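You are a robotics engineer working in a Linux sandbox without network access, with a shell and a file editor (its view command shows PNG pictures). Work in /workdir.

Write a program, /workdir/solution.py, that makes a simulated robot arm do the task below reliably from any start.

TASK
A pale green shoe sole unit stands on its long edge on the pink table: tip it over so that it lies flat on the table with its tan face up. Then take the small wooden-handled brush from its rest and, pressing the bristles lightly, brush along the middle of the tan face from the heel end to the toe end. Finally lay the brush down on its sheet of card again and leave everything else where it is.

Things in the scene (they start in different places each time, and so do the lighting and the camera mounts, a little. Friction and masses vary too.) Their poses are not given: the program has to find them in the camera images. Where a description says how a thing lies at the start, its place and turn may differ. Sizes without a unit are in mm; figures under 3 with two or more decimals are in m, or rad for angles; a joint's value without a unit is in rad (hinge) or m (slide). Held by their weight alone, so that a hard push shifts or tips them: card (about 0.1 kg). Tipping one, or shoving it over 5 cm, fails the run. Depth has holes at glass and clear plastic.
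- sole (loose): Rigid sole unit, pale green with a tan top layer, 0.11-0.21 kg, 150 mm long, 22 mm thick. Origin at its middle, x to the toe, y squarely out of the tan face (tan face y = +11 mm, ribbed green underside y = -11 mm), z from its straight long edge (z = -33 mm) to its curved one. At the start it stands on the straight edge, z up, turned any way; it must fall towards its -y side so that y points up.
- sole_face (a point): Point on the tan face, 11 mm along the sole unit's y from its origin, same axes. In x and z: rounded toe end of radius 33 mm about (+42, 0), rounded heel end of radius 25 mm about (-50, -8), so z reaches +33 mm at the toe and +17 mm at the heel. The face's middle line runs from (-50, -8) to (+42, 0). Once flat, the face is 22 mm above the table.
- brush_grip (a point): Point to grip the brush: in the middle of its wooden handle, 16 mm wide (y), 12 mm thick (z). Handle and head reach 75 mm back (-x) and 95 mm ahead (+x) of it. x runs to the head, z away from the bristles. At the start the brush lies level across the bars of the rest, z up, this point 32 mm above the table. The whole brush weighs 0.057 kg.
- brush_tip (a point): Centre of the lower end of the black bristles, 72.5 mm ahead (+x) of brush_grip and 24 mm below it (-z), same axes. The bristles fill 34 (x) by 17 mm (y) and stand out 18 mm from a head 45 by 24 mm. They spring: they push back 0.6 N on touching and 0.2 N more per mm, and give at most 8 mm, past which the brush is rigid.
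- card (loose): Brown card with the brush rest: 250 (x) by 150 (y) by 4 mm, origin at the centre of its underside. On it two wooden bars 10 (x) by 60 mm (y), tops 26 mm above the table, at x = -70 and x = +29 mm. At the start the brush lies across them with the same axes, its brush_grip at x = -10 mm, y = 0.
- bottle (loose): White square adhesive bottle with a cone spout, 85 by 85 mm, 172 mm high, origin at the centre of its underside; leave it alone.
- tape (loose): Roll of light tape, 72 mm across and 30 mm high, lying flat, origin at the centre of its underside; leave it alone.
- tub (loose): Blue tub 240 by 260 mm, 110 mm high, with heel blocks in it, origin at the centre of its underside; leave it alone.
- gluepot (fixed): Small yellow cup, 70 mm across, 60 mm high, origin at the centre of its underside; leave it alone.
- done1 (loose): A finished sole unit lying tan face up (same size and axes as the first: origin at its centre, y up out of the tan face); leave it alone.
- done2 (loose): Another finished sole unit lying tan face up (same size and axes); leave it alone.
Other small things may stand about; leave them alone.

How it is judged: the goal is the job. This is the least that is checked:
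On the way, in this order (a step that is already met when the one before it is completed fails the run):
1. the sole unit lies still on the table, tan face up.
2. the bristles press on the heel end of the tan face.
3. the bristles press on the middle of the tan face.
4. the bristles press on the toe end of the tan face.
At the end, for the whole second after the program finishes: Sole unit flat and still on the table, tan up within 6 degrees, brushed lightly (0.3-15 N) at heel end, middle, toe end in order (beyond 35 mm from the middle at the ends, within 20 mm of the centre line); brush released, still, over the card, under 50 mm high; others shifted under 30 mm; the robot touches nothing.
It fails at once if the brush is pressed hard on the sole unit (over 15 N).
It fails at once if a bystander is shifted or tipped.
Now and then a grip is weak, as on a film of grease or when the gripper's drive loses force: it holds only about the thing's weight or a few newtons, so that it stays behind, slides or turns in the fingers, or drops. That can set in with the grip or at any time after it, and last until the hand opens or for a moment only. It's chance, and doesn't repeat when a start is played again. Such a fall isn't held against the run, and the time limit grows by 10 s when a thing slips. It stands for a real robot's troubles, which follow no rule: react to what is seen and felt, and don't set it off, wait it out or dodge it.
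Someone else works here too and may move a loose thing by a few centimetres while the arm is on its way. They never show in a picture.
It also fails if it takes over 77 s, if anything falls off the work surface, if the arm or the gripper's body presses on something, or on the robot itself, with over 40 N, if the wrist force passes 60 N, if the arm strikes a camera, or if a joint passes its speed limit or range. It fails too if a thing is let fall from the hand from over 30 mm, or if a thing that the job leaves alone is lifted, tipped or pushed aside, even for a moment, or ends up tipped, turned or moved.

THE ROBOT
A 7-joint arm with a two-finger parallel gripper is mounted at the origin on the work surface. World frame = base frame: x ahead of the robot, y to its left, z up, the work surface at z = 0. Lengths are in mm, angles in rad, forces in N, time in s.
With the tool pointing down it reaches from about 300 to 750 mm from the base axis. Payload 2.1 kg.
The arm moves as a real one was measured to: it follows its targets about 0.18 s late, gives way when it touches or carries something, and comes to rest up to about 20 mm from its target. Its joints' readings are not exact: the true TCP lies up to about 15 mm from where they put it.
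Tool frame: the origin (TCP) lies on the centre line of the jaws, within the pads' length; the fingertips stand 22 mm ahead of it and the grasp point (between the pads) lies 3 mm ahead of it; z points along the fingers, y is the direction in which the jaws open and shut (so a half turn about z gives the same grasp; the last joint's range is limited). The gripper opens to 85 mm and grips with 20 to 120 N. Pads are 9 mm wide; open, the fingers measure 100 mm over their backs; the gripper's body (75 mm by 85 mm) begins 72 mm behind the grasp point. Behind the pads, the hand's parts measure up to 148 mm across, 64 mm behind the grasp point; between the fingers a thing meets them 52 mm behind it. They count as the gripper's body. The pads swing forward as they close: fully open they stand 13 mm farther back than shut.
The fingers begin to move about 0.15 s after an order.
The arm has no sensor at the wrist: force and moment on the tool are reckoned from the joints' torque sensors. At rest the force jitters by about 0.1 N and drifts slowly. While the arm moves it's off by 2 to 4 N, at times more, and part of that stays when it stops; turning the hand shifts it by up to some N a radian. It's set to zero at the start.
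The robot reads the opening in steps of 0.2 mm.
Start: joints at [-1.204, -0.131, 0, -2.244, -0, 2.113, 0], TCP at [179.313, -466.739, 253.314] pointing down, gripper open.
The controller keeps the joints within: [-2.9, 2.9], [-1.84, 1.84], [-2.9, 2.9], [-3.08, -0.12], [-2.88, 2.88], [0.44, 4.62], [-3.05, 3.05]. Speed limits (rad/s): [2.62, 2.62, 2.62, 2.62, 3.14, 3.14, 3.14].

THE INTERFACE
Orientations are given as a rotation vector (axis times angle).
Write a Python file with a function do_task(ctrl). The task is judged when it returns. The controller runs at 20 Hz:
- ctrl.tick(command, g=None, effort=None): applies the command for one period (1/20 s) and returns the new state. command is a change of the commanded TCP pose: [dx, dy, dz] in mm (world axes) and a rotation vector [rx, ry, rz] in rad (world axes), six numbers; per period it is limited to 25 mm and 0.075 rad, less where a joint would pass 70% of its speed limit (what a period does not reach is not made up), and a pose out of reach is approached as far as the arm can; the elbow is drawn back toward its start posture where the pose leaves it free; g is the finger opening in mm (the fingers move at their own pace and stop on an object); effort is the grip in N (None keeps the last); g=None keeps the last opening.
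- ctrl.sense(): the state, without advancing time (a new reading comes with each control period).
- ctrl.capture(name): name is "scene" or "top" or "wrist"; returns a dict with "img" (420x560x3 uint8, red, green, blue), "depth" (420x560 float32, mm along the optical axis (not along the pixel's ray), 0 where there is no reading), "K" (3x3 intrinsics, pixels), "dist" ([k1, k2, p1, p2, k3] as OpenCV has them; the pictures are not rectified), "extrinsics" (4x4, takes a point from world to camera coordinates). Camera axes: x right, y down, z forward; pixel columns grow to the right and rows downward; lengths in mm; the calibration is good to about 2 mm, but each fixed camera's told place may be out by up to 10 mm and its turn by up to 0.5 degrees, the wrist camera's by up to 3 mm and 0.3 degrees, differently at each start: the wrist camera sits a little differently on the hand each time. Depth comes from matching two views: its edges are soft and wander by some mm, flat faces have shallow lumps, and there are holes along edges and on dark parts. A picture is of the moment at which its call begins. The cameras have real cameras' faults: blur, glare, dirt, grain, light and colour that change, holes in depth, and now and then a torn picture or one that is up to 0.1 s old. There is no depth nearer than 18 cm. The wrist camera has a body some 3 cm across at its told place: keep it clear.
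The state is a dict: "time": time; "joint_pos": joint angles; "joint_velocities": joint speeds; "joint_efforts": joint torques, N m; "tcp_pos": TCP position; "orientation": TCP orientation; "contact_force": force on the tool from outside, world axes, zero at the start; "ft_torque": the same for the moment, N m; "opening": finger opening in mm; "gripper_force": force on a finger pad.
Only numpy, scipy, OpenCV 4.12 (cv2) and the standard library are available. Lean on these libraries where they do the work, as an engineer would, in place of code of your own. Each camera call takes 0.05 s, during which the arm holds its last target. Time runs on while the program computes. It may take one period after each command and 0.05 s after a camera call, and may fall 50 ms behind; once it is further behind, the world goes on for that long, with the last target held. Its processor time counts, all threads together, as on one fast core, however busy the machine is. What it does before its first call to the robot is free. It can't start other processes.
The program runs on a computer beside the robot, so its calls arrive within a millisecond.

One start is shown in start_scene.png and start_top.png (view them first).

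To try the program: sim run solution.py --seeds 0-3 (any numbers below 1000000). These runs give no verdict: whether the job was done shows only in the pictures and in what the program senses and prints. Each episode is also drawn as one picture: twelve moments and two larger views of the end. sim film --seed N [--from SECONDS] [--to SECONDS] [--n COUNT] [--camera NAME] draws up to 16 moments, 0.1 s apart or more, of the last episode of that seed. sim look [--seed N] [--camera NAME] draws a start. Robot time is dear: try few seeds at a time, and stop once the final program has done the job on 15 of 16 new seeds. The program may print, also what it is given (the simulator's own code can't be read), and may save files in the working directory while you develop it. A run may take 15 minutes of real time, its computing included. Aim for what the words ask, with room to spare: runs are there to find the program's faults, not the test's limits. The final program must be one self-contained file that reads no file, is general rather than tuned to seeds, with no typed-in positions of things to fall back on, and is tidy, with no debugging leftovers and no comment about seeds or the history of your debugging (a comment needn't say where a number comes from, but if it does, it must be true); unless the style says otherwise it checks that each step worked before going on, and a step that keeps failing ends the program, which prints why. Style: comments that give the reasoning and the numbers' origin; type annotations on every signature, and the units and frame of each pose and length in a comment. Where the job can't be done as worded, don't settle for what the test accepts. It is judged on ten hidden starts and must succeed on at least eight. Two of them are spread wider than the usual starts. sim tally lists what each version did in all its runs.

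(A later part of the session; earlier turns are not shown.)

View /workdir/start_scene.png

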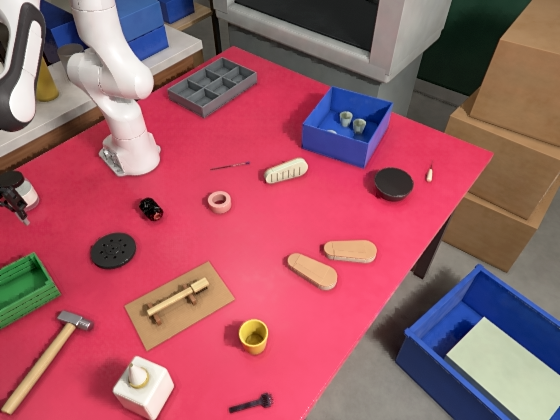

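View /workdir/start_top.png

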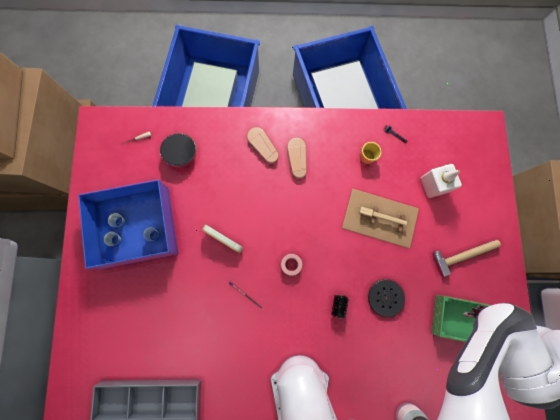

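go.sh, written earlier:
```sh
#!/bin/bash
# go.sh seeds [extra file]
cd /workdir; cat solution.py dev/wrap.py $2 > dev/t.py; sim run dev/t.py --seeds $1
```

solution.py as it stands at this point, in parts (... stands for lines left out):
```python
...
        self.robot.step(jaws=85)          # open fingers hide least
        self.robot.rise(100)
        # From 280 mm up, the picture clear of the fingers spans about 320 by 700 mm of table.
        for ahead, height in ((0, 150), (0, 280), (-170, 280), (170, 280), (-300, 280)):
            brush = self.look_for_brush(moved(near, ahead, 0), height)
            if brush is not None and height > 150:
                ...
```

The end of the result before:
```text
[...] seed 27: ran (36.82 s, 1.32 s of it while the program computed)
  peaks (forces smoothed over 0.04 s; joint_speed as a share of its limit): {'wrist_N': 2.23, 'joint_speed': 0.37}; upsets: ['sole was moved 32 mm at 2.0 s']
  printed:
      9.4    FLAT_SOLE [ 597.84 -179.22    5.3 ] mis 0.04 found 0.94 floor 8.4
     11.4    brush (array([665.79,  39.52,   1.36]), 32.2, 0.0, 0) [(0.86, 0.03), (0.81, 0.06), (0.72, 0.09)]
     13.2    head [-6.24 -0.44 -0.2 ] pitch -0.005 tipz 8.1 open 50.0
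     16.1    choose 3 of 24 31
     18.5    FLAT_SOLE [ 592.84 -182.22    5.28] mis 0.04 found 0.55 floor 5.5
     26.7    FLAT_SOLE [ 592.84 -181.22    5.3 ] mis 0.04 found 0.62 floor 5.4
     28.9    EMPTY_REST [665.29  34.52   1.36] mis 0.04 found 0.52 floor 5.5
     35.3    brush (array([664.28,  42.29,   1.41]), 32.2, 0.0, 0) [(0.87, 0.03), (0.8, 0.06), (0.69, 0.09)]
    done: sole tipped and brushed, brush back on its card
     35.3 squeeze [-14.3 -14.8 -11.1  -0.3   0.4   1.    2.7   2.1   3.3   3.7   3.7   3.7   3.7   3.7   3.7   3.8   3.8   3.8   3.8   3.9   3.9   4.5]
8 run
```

```bash
cd /workdir; sed -i 's/(170, 280), (-300, 280)):/(170, 280), (-340, 280), (340, 280)):/' solution.py; cat > dev/weak.py <<'E'
_D={}
def _hook(ctrl,J,g,e):
    t=ctrl.sense()['time']
    if 't' not in _D and J.get('step')=='stroke' and t-J['t0']>2.2:
        _D['t']=t;_D['w']=16.0;print('%5.1f INJECT WEAK'%t)
    if 't' in _D and 'c' not in _D:
        if g is not None and g>20: _D['c']=1;return g,e
        s=ctrl.sense()
        if int(t*20)%10==0: print('   w %.1f open %.2f F %.1f'%(t,s['opening'],s['gripper_force']))
        if t-_D['t']>.5 and s['gripper_force']<.05: _D['z']=_D.get('z',0)+1
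        else: _D['z']=0
        if _D['z']>8: _D['c']=1;return 0,e
        return 15.6,20
    return g,e
E
dev/go.sh 21,24 dev/weak.py | grep -vE "tip_sole|survey|data/|picture|STANDING|max trim" | cut -c1-200
```

```bash
cd /workdir; sed -n 330,770p solution.py
```

```bash
cd /workdir; sed -n '770,$p' solution.py; awk 'length>100{print FILENAME": "FNR" "length}' solution.py
```

```text
seed 21: ran (36.18 s, 1.33 s of it while the program computed)
  peaks (forces smoothed over 0.04 s; joint_speed as a share of its limit): {'wrist_N': 3.84, 'joint_speed': 0.35}
  printed:
      8.8    FLAT_SOLE [489.77  92.28   2.86] mis 0.03 found 0.94 floor 8.5
      8.8 find_brush
     11.0    brush (array([ 466.16, -209.29,    1.56]), 32.2, 0.0, 0) [(0.85, 0.02), (0.75, 0.05), (0.67, 0.07)]
     11.0 grasp
     13.3    head [-4.64  0.98 -0.27] pitch -0.011 tipz 8.0 open 50.0
     16.1 brush_sole
     18.0    FLAT_SOLE [485.77  84.78   2.85] mis 0.04 found 0.57 floor 5.6
     19.6 stroke
     21.8 INJECT WEAK
       w 22.0 open 15.61 F 9.6
       w 22.5 open 15.61 F 7.3
       w 23.0 open 15.61 F 7.3
       w 23.5 open 15.61 F 7.3
       w 24.0 open 15.61 F 7.3
       w 24.5 open 15.61 F 7.3
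       w 25.0 open 15.61 F 7.2
       w 25.5 open 15.61 F 7.1
       w 26.0 open 15.61 F 7.2
     26.4    FLAT_SOLE [484.27  84.28   2.84] mis 0.04 found 0.65 floor 5.7
     26.4 lay_down
       w 26.5 open 15.61 F 7.1
       w 27.0 open 15.61 F 7.1
       w 27.5 open 15.61 F 7.2
     28.1    EMPTY_REST [ 463.16 -212.29    1.55] mis 0.04 found 0.47 floor 5.6
       w 28.5 open 15.61 F 7.2
       w 29.0 open 15.61 F 7.1
       w 29.5 open 15.61 F 7.1
       w 30.0 open 15.61 F 7.1
       w 30.5 open 15.61 F 7.1
     32.1 find_brush
     34.7    brush (array([ 464.38, -202.28,    1.54]), 32.3, -0.0, 0) [(0.89, 0.02), (0.8, 0.06), (0.7, 0.07)]
    done: sole tipped and brushed, brush back on its card
     34.7 squeeze [-12.  -11.8  -8.5  -0.1   1.8   3.7   5.7   5.5   4.5   4.    3.4   3.4   3.3   3.3   3.3   3.2   3.2   3.3   3.3   3.3   3.3   2.9]
seed 24: ran (40.08 s, 1.43 s of it while the program computed)
  peaks (forces smoothed over 0.04 s; joint_speed as a share of its limit): {'wrist_N': 4.32, 'joint_speed': 0.48}; upsets: ['sole was moved 35 mm at 1.5 s']
  printed:
      9.9    FLAT_SOLE [ 436.55 -292.77    6.01] mis 0.04 found 0.92 floor 8.2
      9.9 find_brush
     12.7    brush (array([607.76, 164.9 ,   1.29]), 32.2, -0.01, 0) [(0.81, 0.03), (0.71, 0.06), (0.76, 0.08)]
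     12.7 grasp
     14.4    head [-4.58 -0.98  0.01] pitch -0.001 tipz 7.8 open 50.0
     17.0 brush_sole
     20.4    FLAT_SOLE [ 428.05 -293.27    6.03] mis 0.04 found 0.51 floor 6.5
     22.2 stroke
     24.4 INJECT WEAK
       w 28.0 open 15.61 F 7.3
       w 28.5 open 15.61 F 7.3
     29.0    FLAT_SOLE [ 428.05 -294.27    6.05] mis 0.04 found 0.59 floor 6.2
     29.0 lay_down
       w 29.0 open 15.61 F 7.3
       w 29.5 open 15.61 F 7.3
       w 30.0 open 15.61 F 7.3
       w 30.5 open 15.61 F 7.3
       w 31.0 open 15.61 F 7.3
       w 31.5 open 15.61 F 7.3
       w 32.0 open 15.61 F 7.3
     32.3    EMPTY_REST [606.76 161.4    1.28] mis 0.04 found 0.48 floor 7.7
       w 32.5 open 15.61 F 7.3
       w 33.0 open 15.61 F 7.3
       w 33.5 open 15.61 F 7.3
       w 34.0 open 15.61 F 7.3
       w 34.5 open 15.61 F 7.3
       w 35.0 open 15.61 F 7.3
     36.3 find_brush
     38.5    brush (array([603.16, 164.96,   1.29]), 32.1, 0.0, 0) [(0.87, 0.03), (0.79, 0.06), (0.73, 0.08)]
    done: sole tipped and brushed, brush back on its card
     38.5 squeeze [-15.  -14.8  -8.8   1.    1.1   1.7   3.4   3.2   3.8   4.    3.1   3.2   3.6   3.6   3.6   3.6   3.7   3.7   3.7   3.6   3.6   4. ]
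2 run
```

```text

    Heights are counted from RELIEF under the top of the handle, whatever that lies on.
    """
    p = lattice(97, 30, 1500) + (10, 0)
    height = np.zeros(len(p))
    if quarters % 2:                      # on its side: 12 wide, the head 4 higher than the handle
        height[within(p - (0, 15 * quarters), 55.5, 89.5, 9)] = RELIEF
        height[within(p, -75, 50, 6)] = RELIEF
        height[within(p, 50, 95, 6)] = RELIEF + 4
    else:                                 # bristles down, or standing up 18 mm
        height[within(p, -75, 50, 8) | within(p, 50, 95, 12)] = RELIEF
        height[within(p, 55.5, 89.5, 8.5)] += 18 * (quarters == 2)
    return np.c_[p, height]


def stick_shape() -> Array:
    """Samples (x, y, height; mm) of any ridge as long as the brush, about its middle."""
    p = lattice(100, 22, 1400)
    p = p[np.abs(np.abs(p[:, 1]) - 9) > 5]    # from 4 to 14 mm out it depends on how the brush lies
    return np.c_[p, RELIEF * within(p, -82, 82, 4)]


STANDING_SOLE, FLAT_SOLE = standing_sole_shape(), flat_sole_shape()
FULL_REST, EMPTY_REST = rest_shape(True), rest_shape(False)
STICK, ROLLED_BRUSH = stick_shape(), {quarters: brush_shape(quarters) for quarters in (0, 1, -1, 2)}


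@dataclass
class Match:
    """How a shape fits a height map."""
    place: Array      # (x, y, heading); mm, rad, table frame
    misfit: float     # 0 is perfect, 1 is wrong everywhere
    found: float      # share of the shape's raised part that is seen at its right height


def around(place: Array, reach: float, step: float, swing: float, turn: float) -> Array:
    """Grid of places within `reach` mm and `swing` rad of one, `step` mm and `turn` rad apart."""
    shifts = np.arange(-round(reach / step), round(reach / step) + 1) * step
    turns = np.arange(-round(swing / turn), round(swing / turn) + 1) * turn
    return place + np.stack(np.meshgrid(shifts, shifts, turns), -1).reshape(-1, 3)


def match(heights: HeightMap, shape: Array, starts: Array) -> Match:
    """Best place for a shape: the best of some starting places (table frame), then refined."""

    def best(places: Array, samples: Array, unseen: float) -> tuple[Array, float]:
        """The cheapest of the places and its cost; a sample that is not seen costs `unseen`."""
        error = (heights.under(places, samples) - samples[:, 2].astype(np.float32))
        cost = np.nan_to_num(np.minimum((error / heights.tolerance) ** 2, 1), nan=unseen).mean(1)
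        return places[cost.argmin()], float(cost.min())

    # At first unseen cells are dear, so that the shape does not hide in a shadow. After that
    # they cost what a well-matched cell does, so that a shadow does not push it aside.
    place, _ = best(starts, shape[:400], 0.3)
    place, _ = best(around(place, 12, 3, 0.12, 0.06), shape[:800], 0.05)
    place, _ = best(around(place, 2, 1, 0.045, 0.015), shape, 0.05)
    place, misfit = best(around(place, 0.5, 0.5, 0.01, 0.005), shape, 0.05)
    raised = shape[shape[:, 2] >= RELIEF]
    error = np.abs(heights.under(place[None], raised) - raised[:, 2])
    return Match(place, misfit, float(np.mean(error < 2 + heights.tolerance / 3)))


def best_of(matches: Sequence[Match]) -> int:
    """Index of the match with the most seen right and the least seen wrong."""
    return int(np.argmax([m.found - 3 * m.misfit for m in matches]))


@dataclass
class LyingBrush:
    """The brush where it lies, on its rest or wherever it fell."""
    axis: Array       # pose at brush_grip, x along the handle and y level; mm, table frame
    quarters: int     # quarter turns about x from `axis` to the brush frame: 0, 1, -1 or 2
    heights: HeightMap


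def find_lying_brush(view: View, near: Array, bystanders: Array) -> Optional[LyingBrush]:
    """Look for the brush round a point, not on the bystanders' cells; mm, table frame."""
    heights = height_map(view.points, near)
    # Opening the map with a 42 mm disc removes the brush but keeps the card and the soles
    # (50 mm wide or more): what it removes is narrow, whatever it lies on.
    disc = cv2.getStructuringElement(cv2.MORPH_ELLIPSE, (21, 21))
    ground = cv2.dilate(cv2.erode(np.nan_to_num(heights.grid, nan=999), disc)
                        * ~np.isnan(heights.grid), disc)
    narrow = (heights.grid - ground > 7) & (heights.grid < 75)
    ridges = replace(heights, grid=(heights.grid * 0 + RELIEF * narrow).astype(np.float32))
    middles = heights.cells(narrow)[:, :2]
    middles = middles[cKDTree(bystanders[:, :2]).query(middles)[0] > 12]
    if len(middles) < 100:
        return None
    middles = middles[::max(1, len(middles) // 150)]
    starts = np.array([(x, y, a) for x, y in middles for a in np.arange(0, np.pi, 0.1)])
    stick = match(ridges, STICK, starts).place

    # The middle 76 mm is handle whichever end the head is at; its top gives height and slope.
    along = np.arange(-38.0, 39.0, 2.0)
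    tops = heights.under(stick[None], np.c_[along, 0 * along])[0]
    seen = np.isfinite(tops)
    if seen.sum() < 15:
        return None
    slope, top = theilslopes(tops[seen], along[seen], method="joint")[:2]
    points = view.points.copy()
    points[:, 2] -= top + slope * seen_from(stick, points)[:, 0]
    points[:, 2] = np.maximum(points[:, 2] + RELIEF, 0)
    relief = height_map(points, stick, 170, tolerance=6.0)

    # The head's outline and the bristles tell the ends apart, and which side is up.
    cases = [(end, quarters) for end in (0.0, np.pi) for quarters in ROLLED_BRUSH]
    slid = np.array([moved(stick, ahead, 0) for ahead in range(-60, 61, 6)])
    matches = [match(relief, ROLLED_BRUSH[quarters], slid + (0, 0, end)) for end, quarters in cases]
    index = best_of(matches)
    (end, quarters), place = cases[index], matches[index].place
    if matches[index].found < 0.6 or matches[index].misfit > 0.15:
        return None
    height = top + slope * seen_from(stick, place)[0] - (8 if quarters % 2 else 6)
    axis = on_table(place, height) @ pose(turn=(0, -np.arctan(slope) * np.cos(end), 0))
    return LyingBrush(axis, quarters, heights)


def fit_plane(points: Array, tolerance: float, lowest: bool) -> Optional[Array]:
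    """Plane z = a x + b y + c, as (a, b, c), through most of the points (mm), by RANSAC.

    With `lowest`, points just under a plane count against it: that picks the table and not
    the card, which is 4 mm higher and can fill more of the picture.
    """
    if len(points) < 60:
        return None
    points = points[::max(1, len(points) // 2000)].astype(float)
    rows, z = np.c_[points[:, :2], np.ones(len(points))], points[:, 2]
    triples = np.random.default_rng(0).integers(len(points), size=(120, 3))
    triples = triples[np.abs(np.linalg.det(rows[triples])) > 1]
    if not len(triples):
        return None
    planes = np.linalg.solve(rows[triples], z[triples][..., None])[..., 0]
    above = z - planes @ rows.T
    score = (np.abs(above) < tolerance).sum(axis=1)
    if lowest:
        score -= 3 * ((above < -1.5 * tolerance) & (above > -30)).sum(axis=1)
    plane = planes[score.argmax()]
    for _ in range(3):
        near = np.abs(z - rows @ plane) < tolerance
        plane = np.linalg.lstsq(rows[near], z[near], rcond=None)[0]
    return plane


def find_head(view: View, held: Array, below: float) -> Optional[Array]:
    """The brush's pose relative to `held`, its expected pose in the tool frame, or None.

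    It is read from the top of the head, looked for down to `below` mm under its expected
    height. The pads fix roll and yaw, so only the position and the pitch are measured.
    """
    points = apply(np.linalg.inv(view.tool @ held), view.points)
    points = points[within(points, 15, 130, 24) & (points[:, 2] > HEAD_TOP[2] - below)]
    plane = fit_plane(points[within(points, 45, 100, 9)], 1.5, lowest=False)
    if plane is None or abs(plane[1]) > 0.35:
        return None
    frame = pose((0, 0, plane[2]), (0, -np.arctan(plane[0]), 0))
    top = apply(np.linalg.inv(frame), points)
    top = top[np.abs(top[:, 2] - plane[1] * top[:, 1]) < 2.5]
    # A tall thing close by crosses the same plane: keep only the largest connected patch.
    patches = height_map(top, (70, 0), 70)
    labels = cv2.connectedComponents(np.isfinite(patches.grid).astype(np.uint8))[1]
    column, row = np.rint((top[:, :2] - patches.corner) / patches.cell).astype(int).T
    label = labels[row.clip(0, len(labels) - 1), column.clip(0, len(labels) - 1)]
    top = top[label == np.bincount(label).argmax()]
    front = np.percentile(top[:, 0], 99.5)
    left, right = np.percentile(top[top[:, 0] > front - 30, 1], (2, 98))
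    if not 15 < right - left < 29:        # the head is 24 wide
        return None
    middle = (left + right) / 2
    return frame @ pose(np.array([front - HEAD_HALF_LENGTH, middle, plane[1] * middle]) - HEAD_TOP)


# ======================================================================== the robot

class Robot:
    """The arm under an outer position loop, and its cameras."""

    def __init__(self, ctrl: Any) -> None:
        self.ctrl = ctrl
        self.state = ctrl.sense()
        self.posture = np.array(self.state["joint_pos"])
        self.tilt = np.eye(4)             # turn from world axes to table axes
        self.floor = 0.0                  # mm, TCP's world z when it is at the table's height
        self.target = self.reading()      # where the tool should be, world frame
        self.sent = self.target.copy()    # what the controller was told, world frame
        self.trim = np.zeros(6)           # integral correction: mm in world axes, rad in tool axes
        self.history = [(self.time, self.target)]
        self.work_point = np.zeros(3)     # mm, tool frame: the point whose position is held
        self.rays: dict[str, Array] = {}
        # Pose in the wrist camera's frame, taken while the arm is still at rest.
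        self.tool_in_camera = ctrl.capture("wrist")["extrinsics"] @ self.reading()

    @property
    def time(self) -> float:
        """Seconds since the start."""
        return float(self.state["time"])

    @property
    def opening(self) -> float:
        """Finger opening, mm."""
        return float(self.state["opening"])

    def reading(self) -> Array:
        """Measured tool pose, world frame."""
        return pose(self.state["tcp_pos"], self.state["orientation"])

    def to_table(self, tool: Array) -> Array:
        """A world-frame tool pose in the table frame."""
        result = self.tilt @ tool
        result[:3, 3] = tool[:3, 3] - (0, 0, self.floor)
        return result

    def to_world(self, tool: Array) -> Array:
        """A table-frame tool pose in the world frame."""
        result = self.tilt.T @ tool
        result[:3, 3] = tool[:3, 3] + (0, 0, self.floor)
        return result

    def aim(self) -> Array:
        """Target tool pose, table frame."""
        return self.to_table(self.target)

    def error(self, wanted: Array) -> Array:
        """Work point's offset (mm) and tool's turn (rad) to a wanted pose; world frame."""
        now = self.reading()
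        return np.r_[apply(wanted, self.work_point) - apply(now, self.work_point),
                     turn_of(wanted[:3, :3] @ now[:3, :3].T)]

    def step(self, target: Optional[Array] = None, jaws: Optional[float] = None) -> None:
        """Run one period towards a world-frame target (None: the last); `jaws` in mm.

        Joint friction leaves the arm up to 10 mm and 0.03 rad short, so the error against
        the target of LAG ago is fed back. The gains keep the loop damped at that delay. The
        integral fades in fast moves: their error is mostly lag, and summing it overshoots.
        """
        if target is not None:
            self.target = target
        while len(self.history) > 1 and self.history[1][0] <= self.time - LAG + 1e-3:
            self.history.pop(0)
        error = self.error(self.history[0][1])
        if np.linalg.norm(error[:3]) > 70 or np.linalg.norm(error[3:]) > 0.35:
            raise Failure("the arm does not follow its targets")
        limit = np.repeat([5.0, 0.03], 3)
        # A turn that the controller has dropped stays fixed to the tool, so its trim must too.
        error = np.clip(np.r_[error[:3], error[3:] @ self.target[:3, :3]], -limit, limit)
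        speed = np.linalg.norm((self.target - self.history[0][1])[:3, 3]) / LAG    # mm/s
        gain = 3.0 / (1 + (speed / 90) ** 2)                                       # 1/s
        self.trim = np.clip(self.trim + gain * PERIOD * error, -12 * limit, 12 * limit)
        correction = self.trim + 0.4 * error
        wanted = self.target @ pose(turn=correction[3:])
        wanted[:3, 3] = self.target[:3, 3] + correction[:3]
        shift = wanted[:3, 3] - self.sent[:3, 3]
        turn = turn_of(wanted[:3, :3] @ self.sent[:3, :3].T)
        # Stay within the controller's 25 mm and 0.075 rad a period, or the excess is lost.
        share = 1 / max(1, np.linalg.norm(shift) / 24.5, np.linalg.norm(turn) / 0.074)
        position = self.sent[:3, 3] + share * shift
        self.sent = pose(turn=share * turn) @ self.sent
        self.sent[:3, 3] = position
        self.history.append((self.time, self.target))
        self.state = self.ctrl.tick(share * np.r_[shift, turn], jaws, GRIP_FORCE)

    def wait(self, seconds: float) -> None:
        """Hold the target for a while."""
        for _ in range(round(seconds / PERIOD)):
            self.step()

    def settle(self, tolerance: float = 1.5, patience: float = 1.0) -> None:
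        """Wait until the tool is within `tolerance` mm of its target.

        Sticking joints can hold out for long, so after `patience` s, 4 mm more will do.
        """
        begin, good = self.time, 0
        while good < 2 and self.time < begin + patience + 2:
            self.step()
            # 100 mm, about the brush's reach, weighs a turn against a shift.
            error = np.linalg.norm(self.error(self.target) * np.repeat([1, 100], 3))
            good = good + 1 if error < tolerance + 4 * (self.time > begin + patience - 0.1) else 0

    def set_jaws(self, width: float) -> None:
        """Move the fingers to `width` mm and wait until they have stopped."""
        self.step(jaws=width)
        self.wait(0.25)                   # they start 0.15 s late
        for _ in range(20):
            before = self.opening
            self.wait(0.1)
            if abs(self.opening - before) < 0.3:
                return

    def move(self, goals: Sequence[Array], speed: float = 400.0, guarded: bool = False,
             watch: Optional[Callable[[], None]] = None) -> bool:
        """Pass through tool poses (table frame) at up to `speed` mm/s, rounding the corners.

        A guarded move stops where it meets something and returns False. `watch` is called
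        every period and may raise.
        """
        corners = np.array([to_coordinates(self.target)]
                           + [to_coordinates(self.to_world(goal)) for goal in goals])
        legs = np.diff(corners, axis=0)
        length = np.linalg.norm(legs[:, :3], axis=1)
        # Leaning swings the whole arm about the TCP, so it is given more time than turning.
        angle = np.linalg.norm(legs[:, 3:] * (1.7, 1.7, 1), axis=1)
        # A half-cosine leg peaks at pi/2 times its mean speed, and at 1000 mm/s2 when it
        # lasts sqrt(length / 200); 1.35 rad/s is 90% of the controller's limit.
        lasts = np.maximum.reduce([np.pi / 2 * length / speed, np.pi / 2 * angle / 1.35,
                                   np.sqrt(length / 200), np.sqrt(angle), np.full(len(legs), 0.1)])
        overlap = 0.35 * np.minimum(lasts[:-1], lasts[1:])
        begins = np.r_[0, np.cumsum(lasts[:-1] - overlap)]

        def path(clock: float) -> Array:
            """Tool pose (world frame) `clock` s into the move."""
            progress = (1 - np.cos(np.pi * np.clip((clock - begins) / lasts, 0, 1))) / 2
            return from_coordinates(corners[0] + progress @ legs)

        clock, force = 0.0, np.array(self.state["contact_force"])
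        while clock < begins[-1] + lasts[-1]:
            # The controller drops what would take a joint past 70% of its speed limit. The
            # clock is slowed to keep to 45%, which leaves room for the elbow and the feedback.
            ahead = path(clock + PERIOD)
            twist = np.r_[(ahead - self.target)[:3, 3] / 1000,
                          turn_of(ahead[:3, :3] @ self.target[:3, :3].T)] / PERIOD
            rates = np.linalg.pinv(kinematics(self.state["joint_pos"])[1], 1e-2) @ twist
            clock += PERIOD / max(1.0, np.abs(rates / (0.45 * JOINT_SPEED)).max())
            self.step(path(clock))
            if watch is not None:
                watch()
            if guarded and np.linalg.norm(self.state["contact_force"] - force) > BUMP:
                self.step(self.reading())
                return False
        return True

    def rise(self, height: float) -> None:
        """Go straight up until the TCP is at least `height` mm above the table."""
        here = self.aim()
        self.move([lifted(here, max(0.0, height - here[2, 3]))])

    def cloud(self, name: str, stride: int) -> tuple[Array, Array, Array]:
        """Points (mm) and colours of every `stride`th pixel, and the camera's pose; world frame."""
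        shot = self.ctrl.capture(name)
        depth = cv2.medianBlur(shot["depth"], 3)
        valid = depth > 0
        if name == "wrist":
            # Soft edges leave points in mid-air between a thing and the table: drop steep pixels.
            filled = np.where(valid, depth, cv2.dilate(depth, np.ones((3, 3))))
            valid &= cv2.morphologyEx(filled, cv2.MORPH_GRADIENT, np.ones((3, 3))) < 7
        if name not in self.rays:
            pixels = np.dstack(np.meshgrid(np.arange(0, depth.shape[1], stride),
                                           np.arange(0, depth.shape[0], stride))).astype(float)
            flat = cv2.undistortPoints(pixels.reshape(-1, 1, 2), np.array(shot["K"]),
                                       np.array(shot["dist"]))
            self.rays[name] = np.dstack([flat.reshape(pixels.shape), np.ones(pixels.shape[:2])])
        valid = valid[::stride, ::stride]
        points = self.rays[name][valid] * depth[::stride, ::stride][valid][:, None]
        camera = np.linalg.inv(shot["extrinsics"])
        return apply(camera, points), shot["img"][::stride, ::stride][valid], camera

    def overview(self, name: str) -> HeightMap:
        """Height map of the arm's reach from a fixed camera; good to about 25 mm in x and y."""
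        points = self.cloud(name, 1)[0]
        plane = fit_plane(points[np.abs(points[:, 2]) < 40], 3.0, lowest=False)
        if plane is None:
            raise Failure(f"the {name} camera does not see the table")
        points[:, 2] -= points[:, :2] @ plane[:2] + plane[2]
        # Nothing on the table is over 172 mm high: what is higher is the robot.
        return height_map(points[points[:, 2] < 190], (300, 0), 700, 4.0, 16.0)

    def look(self, trust: float = 1.0) -> View:
        """Take a wrist picture and move the table frame by the share `trust` towards it."""
        for _ in range(TRIES):
            points, colours, camera = self.cloud("wrist", 2)
            reading = camera @ self.tool_in_camera    # as of the picture, which may be 0.1 s old
            points -= reading[:3, 3]
            plane = fit_plane(points[np.abs(points[:, 2] + reading[2, 3]) < 35], 1.3, lowest=True)
            if plane is not None and np.hypot(plane[0], plane[1]) < 0.1:
                break
            self.step()
        else:
            raise Failure("the wrist camera does not see the table")
        turn = np.array([-plane[1], plane[0], 0.0])
        self.tilt = pose(turn=(1 - trust) * turn_of(self.tilt) + trust * turn)
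        self.floor += trust * (reading[2, 3] + plane[2] - self.floor)
        level = pose((reading[0, 3], reading[1, 3], -plane[2]), turn)
        self.state = self.ctrl.sense()
        return View(apply(level, points), colours, level @ pose(-reading[:3, 3]) @ reading)


# ======================================================================== the job

@dataclass
class Landing:
    """One way to set the held brush on the bars of its rest."""
    lying: float      # rad the brush is rolled about its x while the hand is level
    roll: float       # rad it is rolled at the release
    reverse: bool     # whether its head points the other way than at the start
    regrip: bool      # whether it has to be taken up again for brushing

    def spot(self, rest: Array) -> Array:
        """The brush's place on a rest (table frame); the bars' middle is at its x = -10.5 mm."""
        return moved(rest, -21, 0, np.pi) if self.reverse else rest

    def poses(self, rest: Array, held: Array) -> list[Array]:
        """Tool poses (table frame): viewing, above, release, backed off and any new grip.

        A brush that has swung head down in the fingers (`held`, tool frame) is levelled by
        leaning the hand further, up to MOST_LEAN. What droop is left, it lands with.
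        """
        droop = max(0.0, np.arcsin(held[2, 0]) - MOST_LEAN)

        def resting(roll: float) -> Array:
            """Tool pose (table frame) with the handle's lowest edge, or the bristles, down."""
            height = (BAR_TOP + 8 * abs(np.sin(roll)) + 6 * abs(np.cos(roll))
                      + max(0.0, 90 * np.sin(droop) - 4))
            return (on_table(self.spot(rest), height) @ pose(turn=(0, droop, 0))
                    @ pose(turn=(roll, 0, 0)) @ np.linalg.inv(held))

        down = resting(self.roll)
        away = down @ pose((0, 0, -30))
        poses = [stand_off(resting(self.lying), 70, 50, 55), lifted(down, 45), down, away]
        if self.regrip:
            grip = brush_in_tool(LEANS[-1], 0, TIPS_BELOW)
            poses.append(on_table(self.spot(rest), REST_HEIGHT) @ np.linalg.inv(grip))
        return poses


def landings(quarters: int, finished: bool) -> list[Landing]:
    """Ways to lay down a brush that lay rolled by some quarter turns, the preferred first.

    One that lay on its side or back is let go rolled by MOST_LEAN towards bristles down: its
    flat handle then tips on under its own weight. After the brushing, it may stay as it lay.
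    """
    lying = quarters * np.pi / 2
    rolls = [lying - side * MOST_LEAN for side in {0: [0], 1: [1], -1: [-1], 2: [1, -1]}[quarters]]
    if finished and quarters:
        rolls.append(lying)
    return [Landing(lying, roll, reverse, not finished)
            for roll in rolls for reverse in (False, True)]


class Job:
    """The task's steps and what is known about the table."""

    def __init__(self, ctrl: Any) -> None:
```

```text
    def __init__(self, ctrl: Any) -> None:
        self.robot = Robot(ctrl)
        self.sole = np.zeros(3)           # place of the sole's origin, heading to the toe
        self.rest = np.zeros(3)           # place of brush_grip when the brush is on its rest
        self.bystanders = np.zeros((0, 3))    # their cells (x, y, height); mm, table frame
        self.held: Optional[Array] = None     # brush pose in the tool frame; None if not held
        self.taken = np.eye(4)            # `held` as it was when the fingers had shut
        self.quarters = 0                 # how the held brush was rolled where it lay

    def run(self) -> None:
        """Do the whole job. A brush that slips is put back and gripped afresh."""
        self.survey()
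        self.tip_sole()
        brush = self.find_brush(self.rest)
        self.rest = place_of(brush.axis)
        brushed = False
        for _ in range(2 * TRIES):
            near = place_of(brush.axis)
            try:
                if self.grasp(brush, brushed):
                    if not brushed and self.can_brush():
                        brushed = self.brush_sole()
                    near = self.lay_down(brushed)
            except Dropped:
                print("the brush has left the fingers: looking for it")
                near = place_of(self.robot.to_table(self.robot.history[0][1]) @ self.held)
                self.held = None
            brush = self.find_brush(near)
            if brushed and self.on_card(brush):
                return
        raise Failure("the brush does not stay in the fingers or on its rest")

    # ---- finding things and ways ----

    def survey(self) -> None:
        """Find the standing sole, the brush on its rest and the bystanders."""
        for cameras in (("top", "scene"), ("top", "scene"), ("scene", "top"), ("scene", "top")):
            heights, other = (self.robot.overview(camera) for camera in cameras)
            sole, rest = ([m for m in (match(heights, shape, blob[None]) for blob in heights.blobs())
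                           if m.found > 0.45] for shape in (STANDING_SOLE, FULL_REST))
            if sole and rest:
                break
        else:
            raise Failure("the fixed cameras do not show a standing sole and a brush on its rest")
        self.sole, self.rest = sole[best_of(sole)].place, rest[best_of(rest)].place
        # The second camera adds the sides of tall things that the first one cannot see.
        cells = np.vstack([heights.cells(heights.grid > 12), other.cells(other.grid > 80)])
        own = (within(seen_from(self.sole, cells), -100, 100, 45)     # with their soft edges
               | within(seen_from(self.rest, cells), -100, 120, 55)
               | (np.hypot(cells[:, 0], cells[:, 1]) < 170))          # the robot's base
        self.bystanders = cells[~own]

    def clearance(self, tools: Sequence[Array], held: Optional[Array] = None) -> float:
        """Least gap (mm) to the bystanders over tool poses (table frame), brush at `held`."""
        spheres = HAND
        if held is not None:
            spheres = np.vstack([HAND, np.c_[apply(held, BRUSH[:, :3]), BRUSH[:, 3]]])
        gap = 100.0
        for tool in tools:
            near = self.bystanders[np.abs(self.bystanders[:, :2] - tool[:2, 3]).max(axis=1) < 280]
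            offset = apply(tool, spheres[:, :3])[:, None] - near
            offset[..., 2] = np.maximum(offset[..., 2], 0)    # a bystander is solid below its top
            gap = (np.linalg.norm(offset, axis=2) - spheres[:, 3:]).min(initial=gap)
        return float(gap)

    def choose(self, options: Sequence[Sequence[Array]], held: Optional[Array] = None) -> Optional[int]:
        """Index of the first option (tool poses, table frame) in reach with room to spare.

        30 mm covers the fixed cameras' error; less will do only if no option has that much.
        The last resort is a little under zero, as soft edges fatten things by a cell or two.
        """

        @cache
        def gap(index: int) -> float:
            """An option's clearance (mm), worked out once."""
            return self.clearance(options[index], held)

        @cache
        def in_reach(index: int) -> bool:
            """Whether all of an option's poses can be reached, worked out once."""
            return all(reachable(tool, self.robot.posture) for tool in options[index])

        return next((index for room in (30, 20, 12, 6, 0, -6) for index in range(len(options))
                     if gap(index) > room and in_reach(index)), None)

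    def pick_heading(self, wanted: float, tools: Callable[[float], Sequence[Array]],
                     what: str) -> float:
        """The heading (rad) nearest to `wanted` at which tools(heading) have room and reach."""
        headings = by_least_turn(wanted)
        index = self.choose([tools(heading) for heading in headings], self.held)
        if index is None:
            raise Failure(f"no room or no reach to {what}")
        return headings[index]

    def travel(self, goal: Array, tolerance: float = 4.0) -> None:
        """Go to within `tolerance` mm of a tool pose (table frame), passing over the bystanders."""
        start = self.robot.aim()
        ends = np.array([to_coordinates(start), to_coordinates(goal)])
        enough = min(35, self.clearance([start, goal], self.held) - 1)
        # A short way may be a straight line. A long one is level, as it may cross the sole or
        # the rest, which every pose that it joins is above.
        direct = [0.0] if np.linalg.norm(ends[1, :2] - ends[0, :2]) < 90 else []
        for height in direct + [ends[:, 2].max() + rise for rise in range(0, 161, 20)]:
            ends[:, 2] = np.maximum(ends[:, 2], height)
            way = [from_coordinates(c) for c in np.linspace(ends[0], ends[1], 14)]
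            if self.clearance(way[1:-1], self.held) > enough:
                break
        self.robot.move([way[0], way[-1], goal] if height else [goal], watch=self.feel_grip)
        self.robot.settle(tolerance, 0.6)

    def sight(self, shape: Array, guess: Array, either_way: bool = False) -> tuple[Match, View]:
        """Match a shape in a wrist picture near a place (table frame).

        The 66 mm searched cover the fixed cameras' error and a thing's having been moved.
        """
        view = self.robot.look()
        points = view.points
        if self.held is not None:         # the brush in the hand is not part of the scene
            local = apply(np.linalg.inv(view.tool @ self.held), points)
            points = points[~(within(local, -90, 115, 26) & (points[:, 2] > BAR_TOP + 6))]
        heights = height_map(points, guess)
        matches = [match(heights, shape, around(guess + (0, 0, end), 66, 6, 0.48, 0.12))
                   for end in ((0, np.pi) if either_way else (0,))]
        return matches[best_of(matches)], view

    def locate(self, shape: Array, guess: Array, hover: Callable[[Array], Array], enough: float,
               what: str, either_way: bool = False) -> tuple[Array, View]:
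        """Go to the tool pose hover(place) and find a shape, at least the share `enough` of it.

        It looks again from the new place if the thing was not about where it was expected.
        """
        rise = 0.0
        for _ in range(TRIES):
            self.travel(lifted(hover(guess), rise))
            seen, view = self.sight(shape, guess, either_way)
            shift = np.linalg.norm(seen.place[:2] - guess[:2])
            if seen.found > enough and seen.misfit < 0.2 and shift < 35:
                return seen.place, view
            if seen.found > enough / 2:
                guess = seen.place
            else:
                rise += 40
        raise Failure(f"the wrist camera cannot find {what}")

    # ---- tipping the sole ----

    def tip_sole(self) -> None:
        """Push the sole over onto its green side and check that it lies tan face up."""
        robot = self.robot
        for attempt in range(TRIES):
            robot.step(jaws=0)

            def hover(place: Array, heading: float) -> Array:
                """Tool pose (table frame) that shows a sole and the table on both its sides."""
                return stand_off(upright(place, 160, heading), 0, 50)

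            # Shut fingers push as well at any heading; the brush's saves turning afterwards.
            heading = self.pick_heading(self.rest[2] + np.pi, lambda h: [hover(self.sole, h)],
                                        "look at the sole")
            self.sole, view = self.locate(STANDING_SOLE, self.sole, lambda p: hover(p, heading),
                                          0.5, "the standing sole", either_way=True)
            if self.make_room(view):
                continue

            def push(heading: float) -> list[Array]:
                """Tool poses (table frame) at the start and the end of the push.

                The fingertips meet the tan face by the centre of mass, 12 mm under the top
                (61 mm high there), and rise with the face as it turns about the far edge.
                It topples by itself after 0.35 rad, or 18 mm of push; they go on for 30 mm.
                """
                height = FINGERTIP + 47 + attempt
                return [upright(moved(self.sole, 12, 34), height, heading),
                        upright(moved(self.sole, 12, -14), height + 7, heading)]

            heading = self.pick_heading(heading, push, "push the sole")
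            start, end = push(heading)
            robot.move([lifted(start, 40)])
            robot.settle(3.0, 0.5)
            # A last look, in case it was moved meanwhile: the fingers must not land on it.
            seen, _ = self.sight(STANDING_SOLE, self.sole)
            if seen.found > 0.25 and np.linalg.norm(seen.place[:2] - self.sole[:2]) > 10:
                self.sole = seen.place
                continue
            if robot.move([start], 100, guarded=True):
                robot.settle(2.5, 0.5)
                robot.move([end], 60, guarded=True)
                robot.wait(0.25)
            fallen = moved(self.sole, 0, -SOLE_THICKNESS / 2 - SOLE_EDGE)
            robot.move([lifted(robot.aim(), 35), hover(fallen, heading)])
            robot.settle(4.0, 0.6)
            for _ in range(2):            # one picture may be faulty, or the sole still rocking
                seen, view = self.sight(FLAT_SOLE, fallen)
                if seen.found > 0.6:
                    self.sole = seen.place
                    self.check_tan(view)
                    return
                robot.wait(0.2)
        raise Failure("the sole does not fall over")

    def make_room(self, view: View) -> bool:
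        """Move the standing sole if it would fall on something; True if it had to."""
        robot = self.robot
        heights = height_map(view.points, self.sole)
        # The median drops specks of noise; 2.8 mm is under the card's thickness.
        things = heights.cells(cv2.medianBlur(np.nan_to_num(heights.grid), 5) > 2.8)
        things = things[~within(seen_from(self.sole, things), -84, 84, 20)]

        def free(place: Array, left: float, half_width: float) -> bool:
            """Whether a strip `left` mm beside a place and a sole's length long is empty."""
            local = seen_from(moved(place, 0, left), things)
            return bool(within(local, -80, 80, half_width).sum() < 5)

        if free(self.sole, -48, 37):      # it lands between 11 and 77 mm to that side
            return False
        print("the sole would fall on something: moving it first")
        steps = sorted(product(range(-60, 61, 15), range(0, 91, 15)), key=lambda s: np.hypot(*s))
        for ahead, left in steps:
            way = np.linspace(self.sole, moved(self.sole, ahead, left), 6)
            if not (free(way[-1], -25, 70) and all(free(place, 0, 16) for place in way)):
                continue
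            # The jaws take the toe half, 25 mm down from the top and above the centre of mass.
            options = [[upright(moved(place, 10, 0), 36 + FINGERTIP, self.sole[2] + end)
                        for place in way[[0, -1]]] for end in (0, np.pi)]
            index = self.choose(options)
            if index is None:
                continue
            take, put = options[index]
            robot.step(jaws=JAWS_OPEN)
            self.travel(lifted(take, 55))
            if robot.move([take], 80, guarded=True):
                robot.settle()
                robot.set_jaws(0)
                # It is only just lifted, so a weak grip leaves it standing.
                robot.move([lifted(take, 5), lifted(put, 5), put], 70, guarded=True)
                robot.settle(2.0, 0.5)
                robot.set_jaws(JAWS_OPEN)
                self.sole = way[-1]
            robot.rise(120)
            return True
        raise Failure("there is no room for the sole to fall")

    def check_tan(self, view: View) -> None:
        """Fail if the flat sole shows its green side: tan has more red than green."""
        local = seen_from(self.sole, view.points)
        red, green, _ = view.colours[within(local, -50, 50, 15)].mean(axis=0)
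        if green > 1.03 * red:
            raise Failure("the sole lies green side up")

    # ---- taking and holding the brush ----

    def find_brush(self, near: Array) -> LyingBrush:
        """Find the brush near a place (table frame), widening the search if it is not there."""
        self.robot.step(jaws=85)          # open fingers hide least
        self.robot.rise(100)
        # From 280 mm up, the picture clear of the fingers spans about 320 by 700 mm of table.
        for ahead, height in ((0, 150), (0, 280), (-170, 280), (170, 280), (-340, 280), (340, 280)):
            brush = self.look_for_brush(moved(near, ahead, 0), height)
            if brush is not None and height > 150:
                brush = self.look_for_brush(place_of(brush.axis), 150)
            if brush is not None:
                return brush
        raise Failure("the wrist camera cannot find the brush")

    def look_for_brush(self, place: Array, height: float) -> Optional[LyingBrush]:
        """Look down on a place (table frame) with the TCP `height` mm up, if it can be reached."""
        hovers = [stand_off(upright(place, height, heading), 0, 35)
                  for heading in by_least_turn(place[2] + np.pi)]
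        index = self.choose([[hover] for hover in hovers])
        if index is None:
            return None
        self.travel(hovers[index])
        return (find_lying_brush(self.robot.look(), place, self.bystanders)
                or find_lying_brush(self.robot.look(), place, self.bystanders))   # a faulty picture

    def on_card(self, brush: LyingBrush) -> bool:
        """Whether the brush lies low, with both ends over the 250 by 150 mm card."""
        ends = seen_from(self.rest, apply(brush.axis, np.array([[-70.0, 0, 0], [85, 0, 0]])))
        return bool(within(ends, -115, 135, 75).all() and ends[:, 2].max() < REST_HEIGHT + 8)

    def grasp(self, brush: LyingBrush, finished: bool) -> bool:
        """Grip the handle and lift the brush clear; False if it has to be looked for again.

        A brush with its bristles down gets the leaning grip that brushing needs. Any other
        is taken from straight above, only to be set right on the rest.
        """
        robot, place = self.robot, place_of(brush.axis)

        def room_below(along: float) -> float:
            """How far (mm) the fingertips may go under the axis, `along` mm from brush_grip."""
            swept = lattice(12, JAWS_OPEN / 2 + 9, 200)
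            ground = brush.heights.under(place[None], swept[np.abs(swept[:, 1]) > 14] + (along, 0))
            axis = apply(brush.axis, np.array([along, 0, 0]))[2]
            return min(TIPS_BELOW, axis - np.percentile(np.nan_to_num(ground), 95) - 2.5)

        along = max((0.0, 15.0, -15.0, -30.0), key=lambda a: room_below(a) - abs(a) / 10)
        below = max(room_below(along), 3.0)
        axis, rolled = brush.axis, pose(turn=(brush.quarters * np.pi / 2, 0, 0))
        grips = [brush_in_tool(lean, along, below) for lean in LEANS if brush.quarters == 0]
        index = self.choose([[axis @ np.linalg.inv(grip)] for grip in grips])
        leaning = index is not None
        if not leaning:
            # Of the two straight grips, it has to be one that can also be laid down.
            grips, ways = zip(*product(
                [pose(turn=(0, 0, end)) @ brush_in_tool(0, along, below) for end in (0, np.pi)],
                landings(brush.quarters, finished)))
            index = self.choose([[axis @ np.linalg.inv(grip)] + way.poses(self.rest, grip @ rolled)
                                 for grip, way in zip(grips, ways)])
        if index is None:
            raise Failure("no room or no reach to grip the brush")
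        grip = grips[index]

        robot.step(jaws=JAWS_OPEN)
        self.travel(lifted(axis @ np.linalg.inv(grip), 35), 2.5)
        view = robot.look()
        if leaning:
            # Leaning the hand changes the readings' error (measured: by up to 12 mm along the
            # brush). More than that means that the brush was moved.
            seen = find_head(view, np.linalg.inv(view.tool) @ axis, 8)
            if seen is None or np.any(np.abs(apply(seen, HEAD_TOP) - HEAD_TOP) > (20, 9, 6)):
                return False
            axis = axis @ pose(apply(seen, HEAD_TOP) - HEAD_TOP)
        take = axis @ np.linalg.inv(grip)
        if not robot.move([take], 60, guarded=True):
            return False
        robot.settle(1.5, 0.7)
        robot.set_jaws(0)
        if not EMPTY_JAWS < robot.opening < 20:
            robot.set_jaws(JAWS_OPEN)
            return False
        self.quarters = brush.quarters
        self.held = grip @ rolled
        if leaning:
            self.see_grip(robot.look())
        self.taken = self.held
        # A short lift first: a grip that is weak from the start shows before the brush is high.
        robot.move([lifted(take, 22)], watch=self.feel_grip)
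        robot.wait(0.25)
        try:
            if leaning:
                self.check_grip(robot.look())
        except Slipped:
            print("the brush has moved as it was lifted: letting go for a new grip")
            robot.move([take], 50, guarded=True)
            robot.wait(0.3)
            robot.set_jaws(JAWS_OPEN)
            self.held = None
        return self.held is not None

    def can_brush(self) -> bool:
        """Whether the brush is held in the leaning grip, bristles down."""
        return self.quarters == 0 and self.held[2, 0] > 0.3

    def tool_for(self, brush: Array) -> Array:
        """Tool pose that puts the held brush at a pose; both in the table frame."""
        return brush @ np.linalg.inv(self.held)

    def feel_grip(self) -> None:
        """Raise Dropped if the fingers should hold the brush but have shut past its handle."""
        if self.held is not None and self.robot.opening < EMPTY_JAWS:
            raise Dropped

    def see_grip(self, view: View, trust: float = 1.0) -> bool:
        """Shift `held` by the share `trust` towards where the head is seen; False if it isn't."""
        self.feel_grip()
        seen = find_head(view, self.held, 10)
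        if seen is not None:
            self.held = self.held @ pose(trust * (apply(seen, HEAD_TOP) - HEAD_TOP))
        return seen is not None

    def check_grip(self, view: View, trust: float = 1.0) -> None:
        """Raise Slipped unless the head is seen where it was when the brush was taken."""
        before = self.held
        for _ in range(2):                # one picture may be faulty
            if self.see_grip(view, trust) and np.linalg.norm((self.held - self.taken)[:3, 3]) < SLIP:
                return
            self.held = before
            self.robot.step()
            view = self.robot.look(trust)
        raise Slipped

    # ---- brushing ----

    def over_sole(self, place: Array, x: float, gap: float, heading: float) -> Array:
        """Tool pose (table frame) with brush_tip `gap` mm over the middle line at the sole's x."""
        tip = moved(place, x, -middle_line(x))
        return self.tool_for(pose((*tip[:2], SOLE_THICKNESS + gap), (0, 0, heading))
                             @ pose(-BRUSH_TIP))

    def brush_sole(self) -> bool:
        """Brush until one stroke has borne from heel to toe; False if the brush slips first."""
        robot = self.robot
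        robot.work_point = apply(self.held, BRUSH_TIP)
        try:
            for _ in range(TRIES):
                if self.try_stroke():
                    return True
                print("the sole moved or the stroke was uneven: brushing again")
            raise Failure("no stroke pressed on heel, middle and toe")
        except Slipped:
            print("the brush has moved in the fingers: putting it back for a new grip")
            return False
        finally:
            robot.work_point = np.zeros(3)

    def try_stroke(self) -> bool:
        """Find the sole, make a stroke and check that the sole stayed under it."""
        robot = self.robot

        def hover(place: Array, heading: float) -> Array:
            """Tool pose (table frame) that shows the sole beside or beyond the brush."""
            across = place[2] + np.pi / 2 - heading   # the sole's y against the brush's x
            back, side = 55 * np.cos(across), -55 * np.sin(across)
            return stand_off(self.over_sole(place, 0, 45, heading), 0,
                             *np.copysign(1, back + side) * np.array([back, side]))

        # The fingers clear the face at any heading, so the one needing the least turn is taken.
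        heading = self.pick_heading(
            place_of(robot.aim() @ self.held)[2],
            lambda h: [self.over_sole(self.sole, x, 0, h) for x in STROKE_X] + [hover(self.sole, h)],
            "brush the sole")
        robot.rise(hover(self.sole, heading)[2, 3])
        self.sole, view = self.locate(FLAT_SOLE, self.sole, lambda p: hover(p, heading), 0.35,
                                      "the flat sole")
        self.check_grip(view)
        robot.move([self.over_sole(self.sole, STROKE_X[0] - 12, 14, heading)], 150, watch=self.feel_grip)
        robot.settle(2.0, 0.7)
        self.check_grip(robot.look())
        pressed = self.stroke(heading)
        robot.move([lifted(robot.aim(), 25), hover(self.sole, heading)], watch=self.feel_grip)
        robot.settle(4.0, 0.4)
        seen, _ = self.sight(FLAT_SOLE, self.sole)
        return bool(pressed and seen.found > 0.3
                    and np.linalg.norm(seen.place[:2] - self.sole[:2]) < 10)

    def stroke(self, heading: float) -> bool:
        """Press at the heel and brush to the toe; True if the bristles bore all the way."""
        robot = self.robot
        # The brush creeps forward while it lands: joints that already slide do not stick and
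        # then jump. It touches near x = -61 and bears fully before the sweep proper begins.
        press, dwell = 1.5, 0.4           # s to come down and steady, and to stay at the toe
        sweep = (STROKE_X[1] - STROKE_X[0]) / STROKE_SPEED
        begin, force = robot.time, robot.state["contact_force"][2]
        tips = []                         # brush_tip as seen; mm, table frame
        while (clock := robot.time - begin) < press + sweep + dwell:
            x = np.interp(clock, (0, press, press + sweep), (STROKE_X[0] - 12, *STROKE_X))
            gap = np.interp(clock, (0, 0.5, 1.0), (14, 0, -SQUEEZE))
            robot.step(robot.to_world(self.over_sole(self.sole, x, gap, heading)))
            if robot.state["contact_force"][2] - force > 0.8 * BUMP:
                return False
            if len(tips) < clock / 0.25:  # a picture pauses the arm, so only four a second
                view = robot.look(0.4)
                self.check_grip(view, 0.6)
                tips.append(apply(view.tool @ self.held, BRUSH_TIP))
        x, y, z = seen_from(self.sole, np.array(tips)).T
        bearing = (SOLE_THICKNESS - z > 1) & (np.abs(y + middle_line(x)) < 8)
        return bool(bearing[x < -45].any() and bearing[np.abs(x) <= 45].all()
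                    and bearing[x > 45].any())

    # ---- putting the brush back ----

    def lay_down(self, finished: bool) -> Array:
        """Set the brush on the bars of its rest and let go; returns its place (table frame)."""
        robot = self.robot
        robot.rise(REST_HEIGHT + 75)
        self.measure_slip()
        ways = landings(self.quarters, finished)
        options = [way.poses(self.rest, self.held) for way in ways]
        # The first way is the brush's own way round: it is left only if it cannot be done.
        index = 0 if self.choose(options[:1]) is not None else self.choose(options)
        if index is None:
            raise Failure("no room or no reach to lay the brush on its rest")
        way = ways[index]

        self.rest, _ = self.locate(EMPTY_REST, self.rest, lambda p: way.poses(p, self.held)[0],
                                   0.2, "the rest")
        self.measure_slip()
        view, above, down, away = way.poses(self.rest, self.held)[:4]
        robot.move([above, lifted(down, 14)], 200, watch=self.feel_grip)
        robot.settle(2.0, 0.7)
        robot.look()                      # the table's height, from the hand's final attitude
        robot.move([down], 25, guarded=True, watch=self.feel_grip)
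        robot.settle(1.5, 0.3)
        robot.set_jaws(34 if way.roll else 60)    # when rolled, one finger opens down to the card
        self.held = None
        robot.move([away], 100)
        if way.roll != way.lying:         # a rolled hand is near the end of its reach: level it
            robot.move([above, view])
        return way.spot(self.rest)

    def measure_slip(self) -> None:
        """Update `held` for a brush that may have swung in the fingers; the hand is raised."""
        self.feel_grip()
        seen = find_head(self.robot.look(), self.held, 45) if self.can_brush() else None
        if seen is not None:
            swung = abs(turn_of(seen)[1]) > 0.04      # less is within the pitch's noise
            self.held = self.held @ (seen if swung else pose(apply(seen, HEAD_TOP) - HEAD_TOP))


def do_task(ctrl: Any) -> None:
    """Entry point: do the job, or print why it was given up."""
    try:
        Job(ctrl).run()
        print("done: sole tipped and brushed, brush back on its card")
    except Failure as failure:
        print(f"stopped: {failure}")
solution.py: 808 101
solution.py: 835 104
solution.py: 1144 101
solution.py: 1189 101
solution.py: 1195 105
```

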